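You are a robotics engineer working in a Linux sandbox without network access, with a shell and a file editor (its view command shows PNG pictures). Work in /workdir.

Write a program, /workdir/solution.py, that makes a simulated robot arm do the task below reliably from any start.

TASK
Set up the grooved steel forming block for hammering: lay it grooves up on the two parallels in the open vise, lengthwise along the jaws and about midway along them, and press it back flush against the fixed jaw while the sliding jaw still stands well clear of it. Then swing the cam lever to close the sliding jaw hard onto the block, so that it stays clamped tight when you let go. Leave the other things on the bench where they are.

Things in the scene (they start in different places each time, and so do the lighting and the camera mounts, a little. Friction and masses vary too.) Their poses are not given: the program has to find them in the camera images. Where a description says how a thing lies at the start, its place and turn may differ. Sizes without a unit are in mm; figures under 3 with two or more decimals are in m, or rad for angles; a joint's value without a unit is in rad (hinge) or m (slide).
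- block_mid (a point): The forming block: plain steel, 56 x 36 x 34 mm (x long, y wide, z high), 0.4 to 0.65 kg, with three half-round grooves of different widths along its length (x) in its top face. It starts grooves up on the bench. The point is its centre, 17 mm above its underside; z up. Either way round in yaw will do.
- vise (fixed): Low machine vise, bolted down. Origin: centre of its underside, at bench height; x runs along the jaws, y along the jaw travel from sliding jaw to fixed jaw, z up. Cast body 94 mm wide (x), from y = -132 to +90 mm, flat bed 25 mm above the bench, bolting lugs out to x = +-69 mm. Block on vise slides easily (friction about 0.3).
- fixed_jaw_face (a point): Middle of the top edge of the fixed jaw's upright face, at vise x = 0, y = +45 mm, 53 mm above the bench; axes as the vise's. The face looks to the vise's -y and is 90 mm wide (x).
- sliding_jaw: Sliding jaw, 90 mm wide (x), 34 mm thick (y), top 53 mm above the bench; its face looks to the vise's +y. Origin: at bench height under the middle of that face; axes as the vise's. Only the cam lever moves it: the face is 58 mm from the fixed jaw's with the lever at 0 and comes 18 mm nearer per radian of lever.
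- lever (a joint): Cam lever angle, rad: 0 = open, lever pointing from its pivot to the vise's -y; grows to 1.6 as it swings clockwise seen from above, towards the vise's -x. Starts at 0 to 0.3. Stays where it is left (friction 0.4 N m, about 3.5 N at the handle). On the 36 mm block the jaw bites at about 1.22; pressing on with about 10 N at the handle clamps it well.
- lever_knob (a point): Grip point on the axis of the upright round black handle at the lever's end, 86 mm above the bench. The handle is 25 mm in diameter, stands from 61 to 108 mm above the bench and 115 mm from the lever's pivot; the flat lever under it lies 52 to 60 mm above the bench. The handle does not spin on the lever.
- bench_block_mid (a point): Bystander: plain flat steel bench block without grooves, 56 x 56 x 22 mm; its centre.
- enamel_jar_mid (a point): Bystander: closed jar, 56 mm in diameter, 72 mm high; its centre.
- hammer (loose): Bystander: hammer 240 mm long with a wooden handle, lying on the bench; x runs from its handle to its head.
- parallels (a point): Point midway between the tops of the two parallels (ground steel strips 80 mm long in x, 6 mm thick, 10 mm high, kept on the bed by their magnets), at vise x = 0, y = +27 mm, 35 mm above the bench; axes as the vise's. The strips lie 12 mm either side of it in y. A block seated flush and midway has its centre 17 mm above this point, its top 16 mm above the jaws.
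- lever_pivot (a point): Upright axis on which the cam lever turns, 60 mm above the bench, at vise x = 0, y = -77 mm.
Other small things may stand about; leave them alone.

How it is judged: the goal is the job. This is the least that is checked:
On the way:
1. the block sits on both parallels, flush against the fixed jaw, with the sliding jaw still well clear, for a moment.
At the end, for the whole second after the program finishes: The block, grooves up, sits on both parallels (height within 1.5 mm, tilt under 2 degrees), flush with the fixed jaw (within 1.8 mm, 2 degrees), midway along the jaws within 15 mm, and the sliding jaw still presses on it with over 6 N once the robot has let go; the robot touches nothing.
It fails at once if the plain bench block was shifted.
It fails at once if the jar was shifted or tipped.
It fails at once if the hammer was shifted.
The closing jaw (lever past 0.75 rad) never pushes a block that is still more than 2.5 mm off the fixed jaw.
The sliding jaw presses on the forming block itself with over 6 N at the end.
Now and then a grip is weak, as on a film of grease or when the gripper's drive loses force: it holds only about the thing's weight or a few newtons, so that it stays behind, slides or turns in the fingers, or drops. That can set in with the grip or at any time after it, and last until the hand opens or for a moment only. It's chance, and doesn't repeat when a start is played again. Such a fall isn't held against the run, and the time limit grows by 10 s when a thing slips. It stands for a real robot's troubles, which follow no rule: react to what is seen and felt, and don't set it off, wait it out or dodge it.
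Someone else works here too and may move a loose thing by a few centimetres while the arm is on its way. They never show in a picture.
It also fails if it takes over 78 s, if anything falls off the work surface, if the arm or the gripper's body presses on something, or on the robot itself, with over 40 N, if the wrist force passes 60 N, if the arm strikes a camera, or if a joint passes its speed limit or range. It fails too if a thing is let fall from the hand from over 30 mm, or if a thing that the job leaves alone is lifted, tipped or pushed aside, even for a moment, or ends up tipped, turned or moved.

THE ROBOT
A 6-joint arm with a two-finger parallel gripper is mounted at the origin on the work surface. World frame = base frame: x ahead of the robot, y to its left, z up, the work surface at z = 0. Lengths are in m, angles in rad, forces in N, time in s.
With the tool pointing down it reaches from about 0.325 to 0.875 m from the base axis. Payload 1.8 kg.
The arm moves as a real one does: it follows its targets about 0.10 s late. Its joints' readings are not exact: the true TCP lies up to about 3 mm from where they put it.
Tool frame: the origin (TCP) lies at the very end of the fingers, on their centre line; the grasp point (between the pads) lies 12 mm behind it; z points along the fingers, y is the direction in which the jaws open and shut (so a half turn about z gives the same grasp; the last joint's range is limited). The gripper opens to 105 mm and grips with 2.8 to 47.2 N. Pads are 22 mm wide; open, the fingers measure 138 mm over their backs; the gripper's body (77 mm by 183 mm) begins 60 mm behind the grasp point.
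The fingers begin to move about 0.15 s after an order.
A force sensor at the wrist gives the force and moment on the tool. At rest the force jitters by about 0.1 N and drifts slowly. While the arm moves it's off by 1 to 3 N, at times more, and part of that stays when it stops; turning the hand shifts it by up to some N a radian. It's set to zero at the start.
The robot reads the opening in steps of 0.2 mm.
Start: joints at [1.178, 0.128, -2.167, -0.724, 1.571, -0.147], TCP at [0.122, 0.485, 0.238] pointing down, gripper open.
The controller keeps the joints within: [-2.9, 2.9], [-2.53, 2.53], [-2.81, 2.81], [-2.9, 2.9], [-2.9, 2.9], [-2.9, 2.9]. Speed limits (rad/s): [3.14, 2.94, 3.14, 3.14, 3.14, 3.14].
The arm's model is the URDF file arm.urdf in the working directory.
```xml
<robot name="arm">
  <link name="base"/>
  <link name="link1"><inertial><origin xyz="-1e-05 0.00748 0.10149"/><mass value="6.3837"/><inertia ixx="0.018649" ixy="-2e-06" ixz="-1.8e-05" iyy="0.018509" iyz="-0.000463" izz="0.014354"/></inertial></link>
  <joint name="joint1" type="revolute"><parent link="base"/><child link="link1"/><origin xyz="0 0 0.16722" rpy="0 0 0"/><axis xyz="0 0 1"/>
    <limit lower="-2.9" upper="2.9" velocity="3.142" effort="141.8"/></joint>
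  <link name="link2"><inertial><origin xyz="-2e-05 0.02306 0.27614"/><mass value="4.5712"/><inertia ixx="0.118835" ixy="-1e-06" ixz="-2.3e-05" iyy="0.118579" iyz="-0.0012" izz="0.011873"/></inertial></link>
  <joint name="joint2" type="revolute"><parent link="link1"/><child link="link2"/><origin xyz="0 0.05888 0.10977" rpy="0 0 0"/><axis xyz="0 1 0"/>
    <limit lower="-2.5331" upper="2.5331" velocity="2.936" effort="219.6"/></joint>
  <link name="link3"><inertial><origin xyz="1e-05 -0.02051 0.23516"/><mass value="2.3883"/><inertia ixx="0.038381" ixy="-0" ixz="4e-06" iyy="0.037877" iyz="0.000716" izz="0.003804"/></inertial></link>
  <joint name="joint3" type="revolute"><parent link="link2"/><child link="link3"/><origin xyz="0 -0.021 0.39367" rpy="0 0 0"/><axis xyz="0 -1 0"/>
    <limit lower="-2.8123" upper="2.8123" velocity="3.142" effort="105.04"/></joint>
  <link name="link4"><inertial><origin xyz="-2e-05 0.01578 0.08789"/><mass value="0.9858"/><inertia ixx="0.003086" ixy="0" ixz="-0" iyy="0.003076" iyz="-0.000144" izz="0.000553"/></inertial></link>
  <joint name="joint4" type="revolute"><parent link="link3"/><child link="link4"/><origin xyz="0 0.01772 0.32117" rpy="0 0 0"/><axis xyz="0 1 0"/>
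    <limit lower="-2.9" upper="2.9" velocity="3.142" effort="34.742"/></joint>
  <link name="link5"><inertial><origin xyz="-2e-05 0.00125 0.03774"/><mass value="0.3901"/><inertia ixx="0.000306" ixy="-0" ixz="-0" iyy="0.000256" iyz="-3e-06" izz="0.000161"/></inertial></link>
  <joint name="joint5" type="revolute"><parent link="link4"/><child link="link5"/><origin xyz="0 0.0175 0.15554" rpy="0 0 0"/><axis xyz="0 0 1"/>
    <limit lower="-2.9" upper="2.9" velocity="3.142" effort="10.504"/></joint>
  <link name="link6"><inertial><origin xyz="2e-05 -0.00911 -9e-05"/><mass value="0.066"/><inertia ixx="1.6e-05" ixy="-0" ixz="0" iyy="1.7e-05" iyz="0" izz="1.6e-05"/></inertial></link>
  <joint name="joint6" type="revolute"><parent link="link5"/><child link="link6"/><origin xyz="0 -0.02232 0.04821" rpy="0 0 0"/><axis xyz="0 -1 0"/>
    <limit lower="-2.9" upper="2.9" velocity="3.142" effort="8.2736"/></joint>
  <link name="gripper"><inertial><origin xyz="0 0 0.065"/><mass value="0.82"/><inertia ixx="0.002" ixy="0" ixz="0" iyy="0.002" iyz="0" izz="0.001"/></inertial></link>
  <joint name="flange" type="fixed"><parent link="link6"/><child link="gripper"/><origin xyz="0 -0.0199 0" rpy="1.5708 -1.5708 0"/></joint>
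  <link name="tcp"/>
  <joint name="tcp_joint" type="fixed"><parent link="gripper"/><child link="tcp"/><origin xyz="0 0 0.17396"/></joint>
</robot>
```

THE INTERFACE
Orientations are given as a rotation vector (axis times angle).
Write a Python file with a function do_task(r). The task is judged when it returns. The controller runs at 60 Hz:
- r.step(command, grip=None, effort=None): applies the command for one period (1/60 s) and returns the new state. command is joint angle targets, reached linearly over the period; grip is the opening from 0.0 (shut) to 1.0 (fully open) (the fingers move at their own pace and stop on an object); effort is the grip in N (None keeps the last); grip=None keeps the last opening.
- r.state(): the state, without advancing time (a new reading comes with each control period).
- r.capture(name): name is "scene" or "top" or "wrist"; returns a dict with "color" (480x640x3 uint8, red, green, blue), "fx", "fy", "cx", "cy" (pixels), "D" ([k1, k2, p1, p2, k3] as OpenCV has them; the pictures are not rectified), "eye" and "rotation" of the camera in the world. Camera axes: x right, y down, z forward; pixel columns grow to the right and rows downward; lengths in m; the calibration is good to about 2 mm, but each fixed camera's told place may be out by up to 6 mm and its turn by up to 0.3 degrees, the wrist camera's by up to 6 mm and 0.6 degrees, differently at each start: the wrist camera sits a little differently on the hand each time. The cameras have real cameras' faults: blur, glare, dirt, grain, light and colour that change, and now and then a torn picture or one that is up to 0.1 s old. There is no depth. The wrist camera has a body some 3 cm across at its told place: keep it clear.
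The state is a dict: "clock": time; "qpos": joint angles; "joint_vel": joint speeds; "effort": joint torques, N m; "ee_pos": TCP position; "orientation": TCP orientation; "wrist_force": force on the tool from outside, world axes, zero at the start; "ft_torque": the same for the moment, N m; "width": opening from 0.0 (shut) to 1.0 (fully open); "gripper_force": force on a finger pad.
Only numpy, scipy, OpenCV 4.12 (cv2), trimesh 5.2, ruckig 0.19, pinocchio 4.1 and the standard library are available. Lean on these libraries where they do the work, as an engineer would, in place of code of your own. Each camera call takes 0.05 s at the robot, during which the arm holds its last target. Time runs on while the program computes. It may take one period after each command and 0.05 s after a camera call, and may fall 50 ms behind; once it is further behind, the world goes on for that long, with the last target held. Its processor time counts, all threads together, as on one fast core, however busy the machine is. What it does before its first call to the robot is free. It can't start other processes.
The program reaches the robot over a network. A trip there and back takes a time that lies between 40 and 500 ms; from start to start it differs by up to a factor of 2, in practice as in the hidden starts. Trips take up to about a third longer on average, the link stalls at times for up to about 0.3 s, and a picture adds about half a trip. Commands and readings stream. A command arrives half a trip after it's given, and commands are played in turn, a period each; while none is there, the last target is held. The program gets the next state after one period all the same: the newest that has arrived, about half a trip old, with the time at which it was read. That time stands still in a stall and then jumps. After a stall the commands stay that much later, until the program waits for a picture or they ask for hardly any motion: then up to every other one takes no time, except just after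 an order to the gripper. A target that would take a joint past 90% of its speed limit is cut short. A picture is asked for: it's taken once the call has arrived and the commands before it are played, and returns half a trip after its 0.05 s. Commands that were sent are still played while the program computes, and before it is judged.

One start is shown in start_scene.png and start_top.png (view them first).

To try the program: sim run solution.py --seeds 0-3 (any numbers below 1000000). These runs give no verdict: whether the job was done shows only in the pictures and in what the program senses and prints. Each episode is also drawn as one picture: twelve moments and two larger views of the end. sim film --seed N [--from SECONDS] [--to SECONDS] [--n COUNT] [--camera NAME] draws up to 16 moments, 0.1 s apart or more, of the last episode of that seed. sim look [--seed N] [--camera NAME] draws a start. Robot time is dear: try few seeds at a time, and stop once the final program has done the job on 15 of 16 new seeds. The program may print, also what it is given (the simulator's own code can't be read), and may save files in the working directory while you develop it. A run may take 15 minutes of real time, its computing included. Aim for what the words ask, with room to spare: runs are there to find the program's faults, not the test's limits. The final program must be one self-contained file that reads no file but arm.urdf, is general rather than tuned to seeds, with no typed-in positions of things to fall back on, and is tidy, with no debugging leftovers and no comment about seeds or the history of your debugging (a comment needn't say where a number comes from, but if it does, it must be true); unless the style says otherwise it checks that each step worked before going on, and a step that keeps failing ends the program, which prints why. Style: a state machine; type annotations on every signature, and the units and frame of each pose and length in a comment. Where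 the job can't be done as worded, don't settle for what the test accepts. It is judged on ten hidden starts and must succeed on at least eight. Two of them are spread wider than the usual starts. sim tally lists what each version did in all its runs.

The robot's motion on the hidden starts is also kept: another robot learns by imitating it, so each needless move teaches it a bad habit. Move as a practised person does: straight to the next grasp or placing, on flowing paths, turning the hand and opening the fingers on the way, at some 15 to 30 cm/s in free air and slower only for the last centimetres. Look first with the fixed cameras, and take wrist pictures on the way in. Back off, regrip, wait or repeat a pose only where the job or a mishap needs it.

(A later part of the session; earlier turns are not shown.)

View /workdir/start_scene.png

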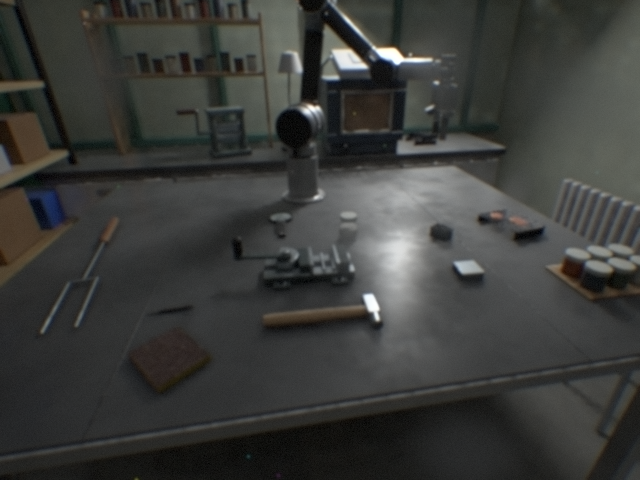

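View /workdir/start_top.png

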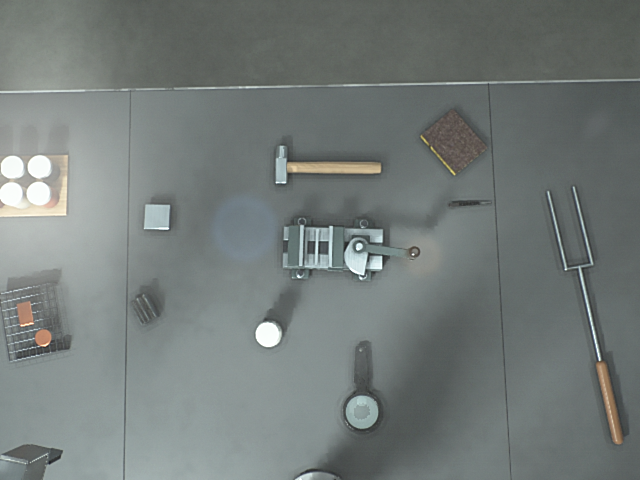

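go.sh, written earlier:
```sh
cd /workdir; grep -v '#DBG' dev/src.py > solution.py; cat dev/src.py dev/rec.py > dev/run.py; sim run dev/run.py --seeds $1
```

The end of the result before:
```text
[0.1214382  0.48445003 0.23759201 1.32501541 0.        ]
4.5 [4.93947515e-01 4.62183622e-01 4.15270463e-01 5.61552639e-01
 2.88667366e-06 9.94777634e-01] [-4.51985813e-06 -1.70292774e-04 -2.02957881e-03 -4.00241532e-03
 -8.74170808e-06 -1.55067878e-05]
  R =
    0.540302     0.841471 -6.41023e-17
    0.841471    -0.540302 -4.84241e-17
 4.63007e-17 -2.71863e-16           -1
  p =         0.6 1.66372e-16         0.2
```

```bash
cd /workdir; bash dev/go.sh 0-1
```

```text
seed 0: ran (18.72 s, 0.23 s of it while the program computed)
  peaks (forces smoothed over 0.04 s; joint_speed as a share of its limit): {'wrist_N': 45.18, 'joint_speed': 0.46}
  printed:
    mount [-2.529 -3.664  0.884] 0.9
    top [ 0.635 -0.027] -0.27820747291093484 0.004909539454539477 0.9347826086956522 (0.26105815172195435, array([0.468, 0.426, 0.393])) 0.18434102833271027 [0.433 0.059]
    block 0.7723327875137329 0.9473684210526315 [11.098  6.225  0.692] 0.017904849165981895
    held 0.8809523809523809 [-0.089 -0.479 -8.28 ] [ 0.009  0.001 -1.   ] [-0.001 -1.    -0.001]
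    vise 0.7258064516129032 [-5.484  1.69   0.72 ] -0.009502374997381713 -0.15509046054546052
    down True 8.6167 [ 0.133 -0.067 -1.052] [ 0.     0.    -3.693]
    back True 9.5667 4.444300502949613 9.05918963290191
    seated 0.8260869565217391 0.8375 [-0.051 -0.955 -1.273] -0.00030384692755423397 [0.    0.001 1.   ] [0.277 0.114 0.491] 0.025313312459179983
    handle 0.02454883257403189 13.3167 [ 2.239  4.413 -0.225]
    clamp True 15.9333 1.2865778319018344 20.669629126294975 0.02454883257403189
    end 0.5833333333333334 1.2403923861607773 [ 2.349 -2.238 -0.869]
    The block is seated and clamped.
    rec 1 survey 0.0 | sight_block 0.0 | grasp 2.6 | carry 4.2 | seat 7.1 | check_seat 10.1 | grasp_handle 11.1 | clamp 13.3 | check_clamp 16.2
seed 1: ran (18.41 s, 0.23 s of it while the program computed)
  peaks (forces smoothed over 0.04 s; joint_speed as a share of its limit): {'wrist_N': 48.35, 'joint_speed': 0.43}
  printed:
    mount [ 3.598 -3.144  1.515] 0.9
    top [0.605 0.1  ] 0.22444836286225553 0.2357575799108663 0.9130434782608695 (0.39364948868751526, array([0.458, 0.224, 0.785])) 0.18464556336402893 [0.433 0.068]
    block 0.8897325992584229 0.9298245614035088 [  5.088 -11.168  -1.112] -0.03259476321234622
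    held 0.8536585365853658 [ 0.083 -0.112 -8.251] [ 0.005 -0.    -1.   ] [-0.001 -1.     0.   ]
    vise 0.8431372549019608 [ 3.425 -7.624 -0.689] -0.011498481905469732 0.07575757991086629
    down True 7.9417 [ 0.95  -0.344  0.071] [ 0.     0.    -3.226]
    back False 9.325 5.052975556253127 13.999999999999995
    seated 0.9130434782608695 0.8170731707317073 [ 2.123 -0.258  0.535] -0.003580744568002798 [ 0.    -0.002  1.   ] [ 0.076 -0.022 -0.502] 0.20713290095291073
    handle 0.02454883257403189 13.1667 [ 1.127 -0.494  0.453]
    clamp True 15.5333 1.2782444985685009 20.911273345878072 0.02454883257403189
    end 0.6265060240963856 1.219866078780134 [ 3.18  -0.782 -1.185]
    The block is seated and clamped.
    rec 0 survey 0.0 | sight_block 0.0 | grasp 3.0 | carry 4.5 | seat 6.4 | check_seat 9.9 | grasp_handle 10.9 | clamp 13.2 | check_clamp 15.9
seed 0 drawn, picture: /workdir/pics/film_8_0.png
seed 1 drawn, picture: /workdir/pics/film_8_1.png
2 run
```

View /workdir/pics/film_8_0.png

```bash
cd /workdir; cat > dev/log.py <<'E'
import pickle,sys,numpy as np
from scipy.spatial.transform import Rotation as Ro
np.set_printoptions(precision=1,suppress=True,linewidth=200,floatmode='fixed')
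L,P=pickle.load(open(f'rec/{sys.argv[1]}.pkl','rb'));t0,t1,k=float(sys.argv[2]),float(sys.argv[3]),int(sys.argv[4])
V=P[-1][4]['vise'];Vi=np.linalg.inv(V)
for tag,h,g,s in L[::k]:
    if t0<=s['clock']<=t1:
        c=(Vi@np.r_[h[:3],1])[:3]*1e3;p=(Vi@np.r_[s['ee_pos'],1])[:3]*1e3
        print(tag[:7],'%.2f'%s['clock'],c,p-c,'F',Vi[:3,:3]@s['wrist_force'],'Mz %.2f'%s['ft_torque'][2],'w %.1f/%.0f gf %.0f'%(s['width']*105,g*105,s['gripper_force']))
E
python3 dev/log.py 0 3.5 10.3 4;  python3 dev/log.py 0 12.3 16.5 4
```

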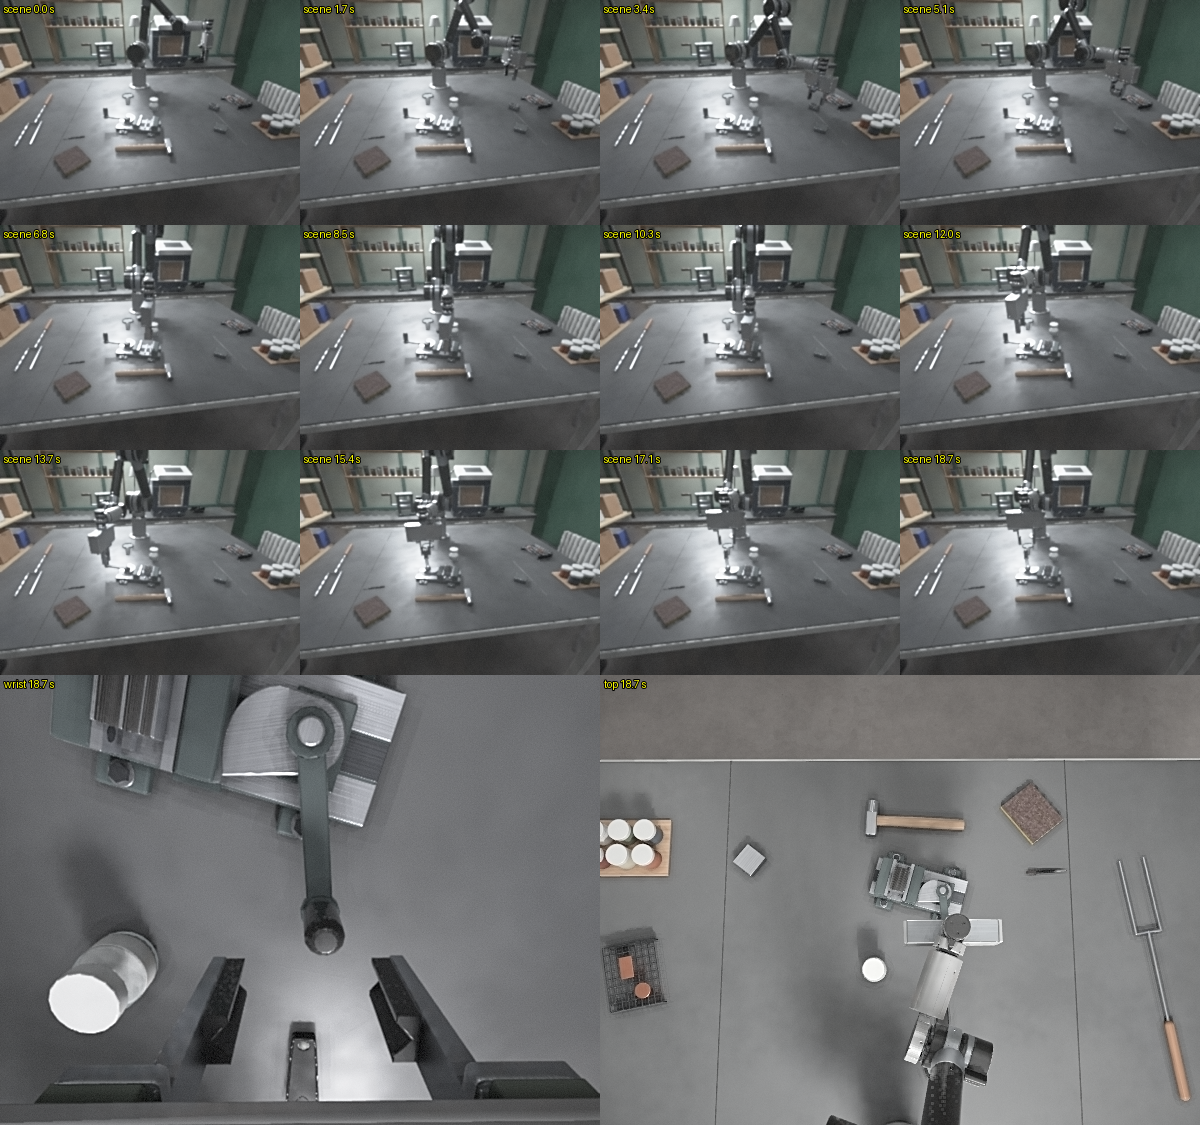

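```text
grasp 3.52 [-117.0  148.6   59.3] [ 2.3  1.0 20.8] F [-0.7  1.8 -0.3] Mz -0.03 w 78.0/78 gf 0
grasp 3.59 [-117.0  148.6   51.3] [ 3.1 -0.0 22.9] F [ 0.9  1.2 -1.1] Mz -0.03 w 78.0/78 gf 0
grasp 3.66 [-117.0  148.6   43.3] [ 3.5 -0.3 23.9] F [ 0.8  1.3 -0.7] Mz -0.01 w 78.0/78 gf 0
grasp 3.73 [-117.0  148.6   35.3] [ 3.4 -0.3 23.8] F [ 2.1  1.8 -1.0] Mz -0.03 w 78.0/78 gf 0
grasp 3.79 [-117.0  148.6   27.3] [ 2.8 -0.3 23.1] F [2.1 1.3 0.2] Mz -0.01 w 78.0/78 gf 0
grasp 3.86 [-117.0  148.6   19.8] [ 1.9 -0.4 22.0] F [ 0.5  1.6 -0.7] Mz -0.02 w 78.0/78 gf 0
grasp 3.93 [-117.0  148.6   14.1] [ 0.6 -0.5 17.9] F [-0.6  1.8 -2.4] Mz -0.01 w 78.0/78 gf 0
grasp 3.99 [-117.0  148.6   11.4] [-0.7 -0.6 13.1] F [-0.3  1.9 -0.3] Mz -0.03 w 78.0/78 gf 0
grasp 4.06 [-117.0  148.6   10.7] [-2.2 -0.7  5.7] F [ 1.7  1.7 -0.2] Mz -0.02 w 78.0/78 gf 0
grasp 4.12 [-117.0  148.6   10.7] [-2.8 -0.7 -0.2] F [ 0.7  1.0 -0.4] Mz -0.02 w 78.0/0 gf 0
grasp 4.19 [-117.0  148.6   10.7] [-2.7 -0.7 -2.9] F [ 0.6  1.1 -0.6] Mz -0.03 w 78.0/0 gf 0
grasp 4.26 [-117.0  148.6   10.7] [-1.8 -0.7 -2.6] F [1.1 0.8 0.4] Mz -0.02 w 78.0/0 gf 0
grasp 4.33 [-117.0  148.6   10.7] [-1.3 -0.6 -2.3] F [0.8 1.4 0.2] Mz -0.02 w 78.0/0 gf 0
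grasp 4.39 [-117.0  148.6   10.7] [-1.2 -0.6 -2.2] F [0.7 1.4 0.1] Mz -0.02 w 72.8/0 gf 0
grasp 4.46 [-117.0  148.6   10.7] [-1.1 -0.6 -2.2] F [0.7 1.3 0.1] Mz -0.03 w 61.9/0 gf 0
grasp 4.53 [-117.0  148.6   10.7] [-0.9 -0.6 -2.1] F [1.7 1.1 0.6] Mz -0.03 w 55.7/0 gf 36
carry 4.59 [-117.0  148.6   10.8] [-1.0 -0.6 -2.2] F [ 1.0  1.2 -3.8] Mz -0.02 w 55.7/0 gf 36
carry 4.66 [-117.0  148.6   12.0] [-0.8 -0.6 -3.0] F [ 1.0  1.0 -4.8] Mz -0.02 w 55.7/0 gf 36
carry 4.72 [-117.0  148.6   15.8] [-0.6 -0.6 -6.4] F [ 0.8  1.2 -4.7] Mz -0.02 w 55.7/0 gf 36
carry 4.80 [-117.0  148.6   23.4] [ -0.0  -0.5 -12.9] F [ 0.7  1.3 -4.9] Mz -0.02 w 55.7/0 gf 36
carry 4.86 [-117.0  148.6   34.7] [  1.2  -0.4 -21.7] F [ 1.9  1.7 -4.4] Mz -0.01 w 55.7/0 gf 36
carry 4.92 [-117.0  148.6   48.4] [  1.5  -0.4 -31.4] F [ 0.4  1.4 -6.8] Mz -0.01 w 55.7/0 gf 36
carry 4.99 [-117.0  148.6   63.0] [  2.7  -0.3 -37.8] F [ 0.0  0.9 -4.9] Mz -0.03 w 55.7/0 gf 36
carry 5.06 [-117.0  148.6   77.2] [  4.0  -0.2 -39.8] F [-0.6  1.8 -5.6] Mz -0.02 w 55.7/0 gf 36
carry 5.12 [-116.7  148.3   89.4] [  4.3   0.2 -37.4] F [ 1.3  0.2 -4.6] Mz -0.01 w 55.7/0 gf 36
carry 5.20 [-115.1  146.6   98.4] [  3.4   1.9 -28.4] F [ 0.8  1.5 -3.9] Mz -0.02 w 55.7/0 gf 36
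carry 5.26 [-111.2  142.5  103.4] [ -0.5   5.9 -20.4] F [ 1.4  2.7 -6.5] Mz -0.02 w 55.7/0 gf 36
carry 5.33 [-104.5  135.6  105.4] [ -8.2  12.8 -10.2] F [-0.3  1.4 -2.7] Mz -0.02 w 55.7/0 gf 36
carry 5.39 [-95.1 125.9 105.7] [-17.5  21.2  -2.3] F [-1.5  2.0 -5.1] Mz -0.01 w 55.7/0 gf 36
carry 5.46 [-83.5 113.9 105.7] [-24.8  29.1   2.9] F [ 0.1  2.1 -3.6] Mz -0.01 w 55.7/0 gf 36
carry 5.53 [-70.7 100.8 105.7] [-30.4  35.0   5.2] F [ 0.6  1.8 -3.2] Mz -0.02 w 55.7/0 gf 36
carry 5.59 [-57.8  87.3 105.7] [-33.1  38.3   6.9] F [ 1.4  2.9 -4.7] Mz -0.02 w 55.7/0 gf 36
carry 5.65 [-44.8  73.9 105.7] [-35.7  41.1   7.3] F [ 2.4  1.4 -5.9] Mz -0.00 w 55.7/0 gf 36
carry 5.72 [-32.3  61.0 105.7] [-34.2  39.1   6.9] F [ 0.4  2.0 -5.9] Mz -0.01 w 55.7/0 gf 36
carry 5.80 [-21.2  49.5 105.7] [-30.9  35.3   6.4] F [ 1.3  1.0 -5.3] Mz -0.01 w 55.7/0 gf 36
carry 5.86 [-12.5  40.5 105.7] [-28.4  32.5   6.2] F [ 1.2  0.3 -4.0] Mz -0.02 w 55.7/0 gf 36
carry 5.93 [ -6.5  34.4 105.7] [-20.7  24.3   6.2] F [ 1.3  0.3 -5.0] Mz -0.00 w 55.7/0 gf 36
carry 6.00 [ -3.3  31.1 105.7] [-13.7  16.7   6.0] F [-0.4 -1.5 -3.6] Mz -0.01 w 55.7/0 gf 36
carry 6.06 [ -2.1  29.8 105.7] [-7.9 10.5  5.7] F [ 1.8 -1.2 -3.0] Mz -0.04 w 55.7/0 gf 36
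carry 6.13 [ -2.0  29.7 105.7] [-2.4  4.3  5.3] F [ 2.1  0.3 -4.7] Mz -0.01 w 55.7/0 gf 36
carry 6.19 [ -2.0  29.7 105.7] [-0.2  1.7  4.5] F [ 1.3  1.0 -4.5] Mz 0.00 w 55.7/0 gf 36
carry 6.44 [ -2.0  29.7 105.7] [0.1 0.6 1.5] F [ 0.7  0.8 -4.6] Mz -0.00 w 55.7/0 gf 36
seat 6.51 [ -2.0  29.6 105.5] [0.1 0.7 1.4] F [ 0.8  0.4 -4.6] Mz 0.00 w 55.7/0 gf 36
seat 6.58 [ -1.7  28.7 104.0] [-0.1  1.5  2.5] F [ 0.5  0.9 -4.4] Mz 0.00 w 55.7/0 gf 36
seat 6.64 [ -1.3  26.9 100.6] [-0.6  3.4  5.5] F [ 0.7  0.6 -4.3] Mz -0.01 w 55.7/0 gf 36
seat 6.72 [-0.7 24.6 96.3] [-1.3  5.1  8.9] F [-0.1  0.1 -3.5] Mz -0.01 w 55.7/0 gf 36
seat 6.78 [-0.2 22.7 91.0] [-2.3  6.0 11.8] F [ 0.2  1.3 -4.3] Mz -0.02 w 55.7/0 gf 36
seat 6.84 [ 0.1 21.6 84.5] [-2.6  5.1 14.4] F [ 0.4  1.6 -5.8] Mz -0.01 w 55.7/0 gf 36
seat 6.91 [ 0.1 21.4 77.2] [-1.6  2.9 17.5] F [-0.1  0.6 -4.7] Mz -0.02 w 55.7/0 gf 36
seat 6.97 [ 0.1 21.4 69.3] [-0.8  0.9 19.7] F [ 0.0  1.1 -3.8] Mz 0.00 w 55.7/0 gf 36
seat 7.04 [ 0.1 21.4 61.5] [-0.3 -0.2 20.8] F [ 1.3  0.7 -4.6] Mz -0.02 w 55.7/0 gf 36
seat 7.11 [ 0.1 21.4 55.3] [ 0.3 -0.5 19.8] F [ 0.5  2.2 -3.7] Mz 0.01 w 55.7/0 gf 36
seat 7.18 [ 0.1 21.4 51.8] [ 0.6 -0.5 14.4] F [-0.2  1.4 -5.4] Mz 0.00 w 55.7/0 gf 36
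seat 7.24 [ 0.1 21.4 50.4] [ 0.5 -0.5  9.0] F [ 0.3 -0.2 -5.8] Mz -0.01 w 55.7/0 gf 36
seat 7.32 [ 0.1 21.4 49.4] [-0.1 -0.4  2.8] F [-0.2 -0.2 -5.4] Mz 0.00 w 55.7/0 gf 36
seat 7.38 [ 0.1 21.4 48.5] [-0.4 -0.4  0.7] F [-0.0  0.4 -5.3] Mz -0.01 w 55.7/0 gf 36
seat 7.45 [ 0.1 21.4 47.5] [ 0.1 -0.4  1.1] F [ 0.7  0.6 -4.4] Mz 0.01 w 55.7/0 gf 36
seat 7.51 [ 0.1 21.4 46.6] [ 0.8 -0.5  2.6] F [ 0.4  0.2 -4.0] Mz -0.01 w 55.7/0 gf 36
seat 7.58 [ 0.1 21.4 45.7] [ 1.3 -0.6  4.0] F [ 0.6  0.6 -4.0] Mz 0.00 w 55.7/0 gf 36
seat 7.64 [ 0.1 21.4 44.7] [ 1.4 -0.6  4.5] F [ 0.4  0.4 -4.1] Mz -0.02 w 55.7/0 gf 36
seat 7.71 [ 0.1 21.4 43.8] [ 1.3 -0.6  4.3] F [ 0.9  0.4 -4.3] Mz 0.00 w 55.7/0 gf 36
seat 7.78 [ 0.1 21.4 42.9] [ 1.0 -0.6  3.7] F [ 0.6  0.2 -3.9] Mz -0.01 w 55.7/0 gf 36
seat 7.84 [ 0.1 21.4 41.9] [ 0.8 -0.5  3.3] F [ 0.3  1.2 -4.2] Mz -0.00 w 55.7/0 gf 36
seat 7.91 [ 0.1 21.4 41.0] [ 0.6 -0.5  3.0] F [ 0.5  0.3 -4.3] Mz 0.01 w 55.7/0 gf 36
seat 7.97 [ 0.1 21.4 40.6] [ 1.2 -0.6  3.3] F [-2.7  0.9  7.1] Mz -0.01 w 55.7/0 gf 36
seat 8.05 [ 0.1 21.4 41.3] [ 1.8 -0.7  2.5] F [-5.0  1.6 13.4] Mz -0.00 w 55.7/0 gf 36
seat 8.11 [ 0.1 21.4 42.7] [ 2.2 -0.7  1.2] F [-5.5  1.4 17.3] Mz -0.02 w 55.7/0 gf 36
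seat 8.18 [ 0.1 21.4 43.3] [ 2.3 -0.8  0.6] F [-5.3  1.5 17.1] Mz -0.01 w 55.7/0 gf 36
seat 8.25 [ 0.1 21.4 43.3] [ 2.3 -0.8  0.5] F [-5.3  1.3 16.9] Mz -0.03 w 55.7/0 gf 36
seat 8.31 [ 0.1 22.1 43.3] [ 2.3 -1.4  0.5] F [-5.3  1.4 17.1] Mz -0.02 w 55.7/0 gf 36
seat 8.38 [ 0.1 23.0 43.3] [ 2.3 -2.4  0.5] F [-5.3  1.4 17.0] Mz -0.02 w 55.7/0 gf 36
seat 8.44 [ 0.1 23.9 43.3] [ 2.3 -3.3  0.5] F [-5.4  1.5 17.0] Mz -0.01 w 55.7/0 gf 36
seat 8.51 [ 0.1 24.9 43.3] [ 2.3 -4.2  0.5] F [-5.3  1.3 17.1] Mz -0.00 w 55.7/0 gf 36
seat 8.57 [ 0.1 25.8 43.3] [ 2.3 -5.2  0.5] F [-5.4  1.3 17.0] Mz -0.01 w 55.7/0 gf 36
seat 8.64 [ 0.1 26.7 43.3] [ 2.3 -6.1  0.5] F [-5.4  1.3 17.0] Mz -0.00 w 55.7/0 gf 36
seat 8.71 [ 0.1 27.7 43.3] [ 2.3 -7.0  0.5] F [-5.0  0.6 16.5] Mz 0.03 w 55.7/0 gf 36
seat 8.78 [ 0.1 28.6 43.3] [ 2.3 -8.0  0.6] F [-3.7  0.1 15.5] Mz 0.07 w 55.7/0 gf 36
seat 8.84 [ 0.1 29.5 43.3] [ 2.3 -8.9  0.6] F [-3.3 -3.5 15.1] Mz 0.13 w 55.7/0 gf 36
seat 8.91 [ 0.1 30.5 43.3] [ 2.4 -9.4  0.6] F [ 0.0 -4.3 11.9] Mz 0.08 w 55.7/0 gf 36
seat 8.97 [ 0.1 31.4 43.3] [ 2.4 -9.6  0.6] F [ 0.2 -4.3 12.0] Mz 0.09 w 55.7/0 gf 36
seat 9.04 [ 0.1 32.3 43.3] [ 2.5 -9.6  0.6] F [ 0.8 -4.5 12.0] Mz 0.08 w 55.7/0 gf 36
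seat 9.11 [ 0.1 33.3 43.3] [ 2.5 -9.6  0.6] F [ 0.6 -4.7 12.4] Mz 0.09 w 55.7/0 gf 36
seat 9.18 [ 0.1 34.2 43.3] [ 2.5 -9.6  0.6] F [ 1.0 -4.4 12.5] Mz 0.07 w 55.7/0 gf 36
seat 9.25 [ 0.1 35.1 43.3] [ 2.5 -9.5  0.6] F [ 1.1 -4.2 12.6] Mz 0.08 w 55.7/0 gf 36
seat 9.31 [ 0.1 35.4 43.3] [ 2.6 -9.0  0.6] F [ 0.8 -4.0 12.1] Mz 0.08 w 55.7/0 gf 36
seat 9.38 [ 0.1 35.4 43.3] [ 2.5 -8.9  0.6] F [ 2.7 -9.8 10.0] Mz 0.06 w 55.7/0 gf 36
seat 9.44 [ 0.1 35.4 43.3] [ 2.5 -8.9  0.6] F [  3.1 -10.8  10.0] Mz 0.10 w 55.7/0 gf 36
seat 9.52 [ 0.1 35.4 43.3] [ 2.5 -8.9  0.6] F [  3.0 -10.9  10.2] Mz 0.14 w 55.7/0 gf 36
seat 9.58 [ 0.1 35.4 43.3] [ 2.5 -8.9  0.6] F [  2.9 -10.9  10.2] Mz 0.15 w 55.7/0 gf 36
seat 9.64 [ 0.1 35.4 43.3] [ 2.5 -8.9  0.6] F [  3.0 -11.0  10.3] Mz 0.15 w 55.7/78 gf 36
seat 9.71 [ 0.1 35.4 43.3] [ 2.5 -8.9  0.6] F [  3.0 -10.9  10.3] Mz 0.15 w 55.7/78 gf 36
seat 9.78 [ 0.1 35.4 43.3] [ 2.5 -8.9  0.6] F [  2.9 -10.9  10.4] Mz 0.15 w 55.7/78 gf 36
seat 9.84 [ 0.1 35.4 43.3] [ 2.0 -8.2  0.1] F [-0.0  1.3 -0.3] Mz -0.01 w 56.9/78 gf 0
check_s 9.92 [ 0.1 35.4 43.3] [ 2.1 -6.9  0.1] F [-0.5  0.7 -1.5] Mz 0.00 w 67.5/78 gf 0
check_s 9.98 [ 0.1 35.4 43.8] [ 1.9 -5.1 -0.6] F [ 0.6  0.9 -0.9] Mz 0.00 w 75.3/78 gf 0
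check_s 10.04 [ 0.1 35.4 46.1] [ 1.4 -3.6 -3.4] F [1.2 0.1 0.1] Mz -0.01 w 77.2/78 gf 0
check_s 10.11 [ 0.1 35.4 51.7] [ 1.0 -2.3 -9.4] F [0.8 0.5 0.5] Mz -0.02 w 77.8/78 gf 0
check_s 10.18 [ 0.1 35.4 60.1] [  0.4  -1.5 -17.9] F [ 2.3 -1.4 -1.2] Mz -0.13 w 78.0/78 gf 1
check_s 10.24 [ 0.1 35.4 69.9] [ -0.3  -1.4 -25.7] F [ 2.4 -5.7 -2.9] Mz -0.29 w 78.0/78 gf 3
grasp_h 12.35 [ -26.9 -188.8   95.3] [ 0.9  0.8 25.2] F [ 1.1 -0.4 -0.4] Mz -0.01 w 60.0/60 gf 0
grasp_h 12.42 [ -26.9 -188.8   87.8] [ 2.1 -0.1 24.6] F [-0.3 -0.2  1.6] Mz -0.00 w 60.0/60 gf 0
grasp_h 12.48 [ -26.9 -188.8   82.1] [ 3.1 -0.6 21.9] F [-0.5  0.9  0.4] Mz -0.01 w 60.0/60 gf 0
grasp_h 12.55 [ -26.9 -188.8   79.4] [ 3.2 -0.7 16.2] F [1.4 0.2 1.6] Mz -0.02 w 60.0/60 gf 0
grasp_h 12.62 [ -26.9 -188.8   78.7] [ 2.2 -0.2  8.5] F [1.0 0.3 0.4] Mz 0.00 w 60.0/60 gf 0
grasp_h 12.68 [ -26.9 -188.8   78.7] [1.1 0.4 2.1] F [-0.0  0.3  0.3] Mz 0.00 w 60.0/0 gf 0
grasp_h 12.75 [ -26.9 -188.8   78.7] [ 0.4  0.8 -1.1] F [-0.3 -0.1  0.1] Mz -0.00 w 60.0/0 gf 0
grasp_h 12.82 [ -26.9 -188.8   78.7] [ 0.5  0.8 -1.2] F [0.6 0.3 0.4] Mz -0.00 w 60.0/0 gf 0
grasp_h 12.88 [ -26.9 -188.8   78.7] [ 0.6  0.7 -1.1] F [0.6 0.2 0.2] Mz -0.00 w 60.0/0 gf 0
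grasp_h 12.95 [ -26.9 -188.8   78.7] [ 0.4  0.7 -1.2] F [0.7 0.8 0.5] Mz -0.00 w 54.7/0 gf 0
grasp_h 13.03 [ -26.9 -188.8   78.7] [-0.0  0.2 -1.4] F [0.1 0.3 0.4] Mz -0.00 w 42.5/0 gf 0
grasp_h 13.09 [ -26.9 -188.8   78.7] [-0.1 -0.1 -1.3] F [ 5.9 -1.7 -2.6] Mz -0.02 w 30.1/0 gf 3
grasp_h 13.16 [ -26.9 -188.8   78.7] [-0.2 -0.3 -1.3] F [ 1.8 -0.3  0.4] Mz -0.12 w 24.5/0 gf 20
clamp 13.22 [ -26.9 -188.8   78.7] [-0.1 -0.3 -1.3] F [1.9 0.1 0.0] Mz -0.12 w 24.5/0 gf 20
clamp 13.28 [ -27.6 -188.6   78.7] [ 0.6 -0.5 -1.3] F [1.9 0.2 0.1] Mz -0.12 w 24.5/0 gf 20
clamp 13.35 [ -29.7 -188.1   78.7] [ 2.7 -1.1 -1.3] F [1.9 0.2 0.2] Mz -0.11 w 24.5/0 gf 20
clamp 13.42 [ -33.9 -186.9   78.7] [ 6.8 -2.2 -1.3] F [ 4.8 -1.7 -0.6] Mz -0.13 w 24.5/0 gf 20
clamp 13.49 [ -40.2 -184.7   78.7] [11.8 -4.0 -1.3] F [ 3.3 -4.1 -1.3] Mz -0.08 w 24.5/0 gf 20
clamp 13.55 [ -48.0 -181.5   78.7] [17.1 -6.6 -1.3] F [ 4.5 -1.8 -0.1] Mz -0.04 w 24.5/0 gf 20
clamp 13.62 [ -56.4 -177.2   78.7] [20.9 -9.4 -1.3] F [ 3.7 -2.7 -0.6] Mz 0.01 w 24.5/0 gf 20
clamp 13.68 [ -64.5 -172.2   78.7] [ 22.6 -12.0  -1.3] F [ 5.0 -3.2 -1.3] Mz 0.04 w 24.5/0 gf 20
clamp 13.75 [ -72.2 -166.5   78.7] [ 22.4 -14.2  -1.3] F [ 6.2 -2.1 -1.1] Mz -0.02 w 24.5/0 gf 20
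clamp 13.82 [ -79.4 -160.2   78.7] [ 20.3 -15.4  -1.3] F [ 9.0  2.0 -6.2] Mz -0.06 w 24.5/0 gf 20
clamp 13.88 [ -86.1 -153.3   78.7] [ 19.9 -17.6  -1.3] F [12.7  6.8 -5.5] Mz -0.03 w 24.5/0 gf 20
clamp 13.96 [ -92.1 -145.9   78.7] [ 17.6 -18.5  -1.3] F [19.6 19.2 -8.7] Mz 0.04 w 24.5/0 gf 20
clamp 14.02 [ -97.2 -138.5   78.7] [ 16.7 -20.3  -1.3] F [ 22.6  17.2 -12.6] Mz 0.12 w 24.5/0 gf 20
clamp 14.08 [-101.0 -132.0   78.7] [ 14.2 -19.9  -1.3] F [ 25.9  16.7 -13.9] Mz 0.10 w 24.5/0 gf 20
clamp 14.15 [-103.5 -127.2   78.7] [ 11.0 -17.5  -1.3] F [ 28.8  16.2 -16.2] Mz 0.09 w 24.5/0 gf 20
clamp 14.22 [-104.8 -124.3   78.7] [  7.6 -13.3  -1.3] F [ 28.3  14.4 -18.9] Mz 0.06 w 24.5/0 gf 20
clamp 14.29 [-105.4 -123.0   78.7] [ 4.4 -7.9 -1.2] F [ 30.4  14.3 -21.5] Mz 0.06 w 24.5/0 gf 20
clamp 14.36 [-105.8 -122.1   78.7] [ 2.7 -4.8 -1.2] F [ 30.2  12.5 -23.0] Mz 0.04 w 24.5/0 gf 20
clamp 14.42 [-106.2 -121.2   78.7] [ 2.1 -3.6 -1.2] F [ 29.9  11.8 -23.4] Mz 0.07 w 24.5/0 gf 20
clamp 14.47 [-106.5 -120.3   78.7] [ 2.0 -3.4 -1.1] F [ 30.1  11.7 -23.4] Mz 0.07 w 24.5/0 gf 20
clamp 14.55 [-106.9 -119.4   78.7] [ 1.9 -3.4 -1.2] F [ 30.0  11.1 -22.4] Mz 0.09 w 24.5/0 gf 20
clamp 14.62 [-107.2 -118.5   78.7] [ 1.9 -3.6 -1.1] F [ 30.3  10.4 -22.3] Mz 0.09 w 24.5/0 gf 20
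clamp 14.68 [-107.6 -117.7   78.7] [ 1.9 -3.7 -1.1] F [ 30.4  10.0 -22.6] Mz 0.06 w 24.5/0 gf 20
clamp 14.76 [-107.9 -116.8   78.7] [ 1.8 -3.6 -1.1] F [ 31.0  10.1 -23.0] Mz 0.08 w 24.5/0 gf 20
clamp 14.82 [-108.2 -115.9   78.7] [ 1.9 -3.8 -1.1] F [ 30.0   9.0 -22.9] Mz 0.06 w 24.5/0 gf 20
clamp 14.88 [-108.6 -114.9   78.7] [ 1.8 -3.9 -1.1] F [ 30.8   9.3 -22.5] Mz 0.08 w 24.5/0 gf 20
clamp 14.96 [-108.9 -114.0   78.7] [ 1.8 -3.9 -1.1] F [ 30.5   5.2 -24.5] Mz 0.10 w 24.5/0 gf 20
clamp 15.02 [-109.2 -113.1   78.7] [ 1.9 -4.5 -1.0] F [ 31.5   2.0 -26.1] Mz 0.11 w 24.5/0 gf 20
clamp 15.09 [-109.5 -112.2   78.7] [ 1.9 -5.2 -0.8] F [ 31.8  -1.0 -26.0] Mz 0.10 w 24.5/0 gf 20
clamp 15.16 [-109.8 -111.3   78.7] [ 1.9 -5.9 -0.7] F [ 32.5  -4.0 -27.5] Mz 0.14 w 24.5/0 gf 20
clamp 15.22 [-110.0 -110.4   78.7] [ 1.9 -6.7 -0.6] F [ 33.6  -5.6 -29.7] Mz 0.12 w 24.5/0 gf 20
clamp 15.28 [-110.1 -110.2   78.7] [ 1.7 -6.7 -0.4] F [ 33.4  -7.6 -29.5] Mz 0.16 w 24.5/0 gf 20
clamp 15.35 [-110.1 -110.2   78.7] [ 1.5 -6.5 -0.3] F [ 33.2 -11.0 -29.0] Mz 0.13 w 24.5/0 gf 20
clamp 15.43 [-110.1 -110.2   78.7] [ 1.2 -6.3 -0.1] F [ 34.1 -13.0 -30.0] Mz 0.17 w 24.5/0 gf 20
clamp 15.48 [-110.1 -110.2   78.7] [ 1.2 -6.3 -0.1] F [ 34.5 -13.1 -30.9] Mz 0.19 w 24.5/0 gf 20
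clamp 15.53 [-110.1 -110.2   78.7] [ 1.2 -6.3 -0.1] F [ 32.7 -12.6 -29.2] Mz 0.17 w 24.5/60 gf 20
clamp 15.61 [-110.1 -110.2   78.7] [ 1.2 -6.3 -0.1] F [ 32.8 -12.6 -29.3] Mz 0.17 w 24.5/60 gf 20
clamp 15.68 [-110.1 -110.2   78.7] [ 1.2 -6.3 -0.1] F [ 32.7 -12.6 -29.4] Mz 0.18 w 24.5/60 gf 20
clamp 15.75 [-110.1 -110.2   78.7] [ 1.2 -6.3 -0.1] F [ 32.7 -12.6 -29.4] Mz 0.18 w 24.5/60 gf 20
clamp 15.82 [-110.1 -110.2   78.7] [ 1.2 -6.3 -0.1] F [ 32.9 -12.7 -29.4] Mz 0.19 w 24.5/60 gf 20
clamp 15.89 [-110.1 -110.2   78.7] [-0.6 -6.3 -0.3] F [-1.1  0.1 -0.9] Mz 0.01 w 32.2/60 gf 0
check_c 15.95 [-110.1 -110.2   78.9] [-1.7 -5.8 -0.7] F [-1.3 -0.1  0.0] Mz 0.00 w 42.1/60 gf 0
check_c 16.02 [-110.1 -110.2   80.7] [-1.6 -5.1 -2.1] F [-1.2 -0.2  0.2] Mz -0.01 w 53.8/60 gf 0
check_c 16.08 [-110.1 -110.2   85.3] [-1.1 -3.9 -6.6] F [-1.6 -0.6 -0.4] Mz -0.00 w 58.6/60 gf 0
check_c 16.15 [-110.1 -110.2   93.5] [ -0.7  -2.7 -14.6] F [-1.2  0.0 -0.2] Mz -0.00 w 59.6/60 gf 0
check_c 16.22 [-110.1 -110.2  104.0] [ -0.1  -1.8 -23.8] F [-1.4 -0.1 -0.0] Mz 0.01 w 59.8/60 gf 0
check_c 16.28 [-110.1 -110.2  115.1] [ -1.1  -0.6 -33.1] F [-0.9  0.5 -1.2] Mz 0.01 w 60.0/60 gf 0
check_c 16.35 [-110.1 -110.2  125.6] [ -2.4   0.5 -38.5] F [-1.9 -0.1 -0.7] Mz 0.01 w 60.0/60 gf 0
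check_c 16.43 [-110.1 -110.2  133.9] [ -3.8   1.4 -36.9] F [-0.6 -0.2 -0.2] Mz -0.01 w 60.0/60 gf 0
check_c 16.48 [-110.1 -110.2  138.6] [ -4.8   1.9 -32.4] F [-2.5  0.1 -1.1] Mz -0.01 w 60.0/60 gf 0
```

```bash
cd /workdir; cat > dev/ov.py <<'E'
import sys,pickle;sys.path.insert(0,'dev')
from src import *
np.set_printoptions(precision=3,suppress=True,linewidth=200)
def pic(view,E,box=None,k=2):
    im=np.clip(np.exp(view.image)-20,0,255);im=((im/255)**.7*255).astype('u1')[...,::-1].copy()
    im[view.hidden>.5]//=2
    x0,y0,x1,y1=box or (0,0,640,480)
    im=cv2.resize(im[y0:y1,x0:x1],None,fx=k,fy=k,interpolation=cv2.INTER_CUBIC)
    for e in (view.project(E)-[x0,y0]+.5)*k-.5:
        a,b=e[0]*.8+e[1]*.2,e[0]*.3+e[1]*.7
        cv2.line(im,tuple(np.rint(a*16).astype(int)),tuple(np.rint(b*16).astype(int)),(0,0,255),1,cv2.LINE_AA,4)
    return im
def fingers(s):
    f=FINGER_EDGES+[0,s['width']*.105/2,0];return apply(transform(s['ee_pos'],s['orientation']),np.concatenate([f,f*[1,-1,1]]))
if __name__=='__main__':
    L,P=pickle.load(open(f'rec/{sys.argv[1]}.pkl','rb'))
    out=[]
    for i,(tag,n,c,s,j) in enumerate(P):
        if n!='wrist':continue
        nx=P[min(i+1,len(P)-1)][4];v=View(c,nx['mount']);E=[fingers(s)]
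        if tag=='sight_block':E.append(apply(nx['block'],block_edges(nx['block'],v.pose[:3,3],False)))
        if tag=='carry':
            b=transform(s['ee_pos'],s['orientation'])@nx['held'];E.append(apply(b,block_edges(b,v.pose[:3,3],False)))
        if tag in('carry','check_seat'):E.append(vise_edges(nx['vise'],nx['lever']))
        if tag=='check_clamp':E.append(vise_edges(*fit_vise(v,j['vise'],j['lever'],.006)[:2]))
        out.append(pic(v,np.concatenate(E),(120,0,520,480) ,1.5))
    out+=[out[0]*0]*(-len(out)%3);cv2.imwrite('pics/m0.png',np.vstack([np.hstack(out[i:i+3]) for i in range(0,len(out),3)]))
E
python3 dev/ov.py 1
```

View /workdir/pics/m0.png

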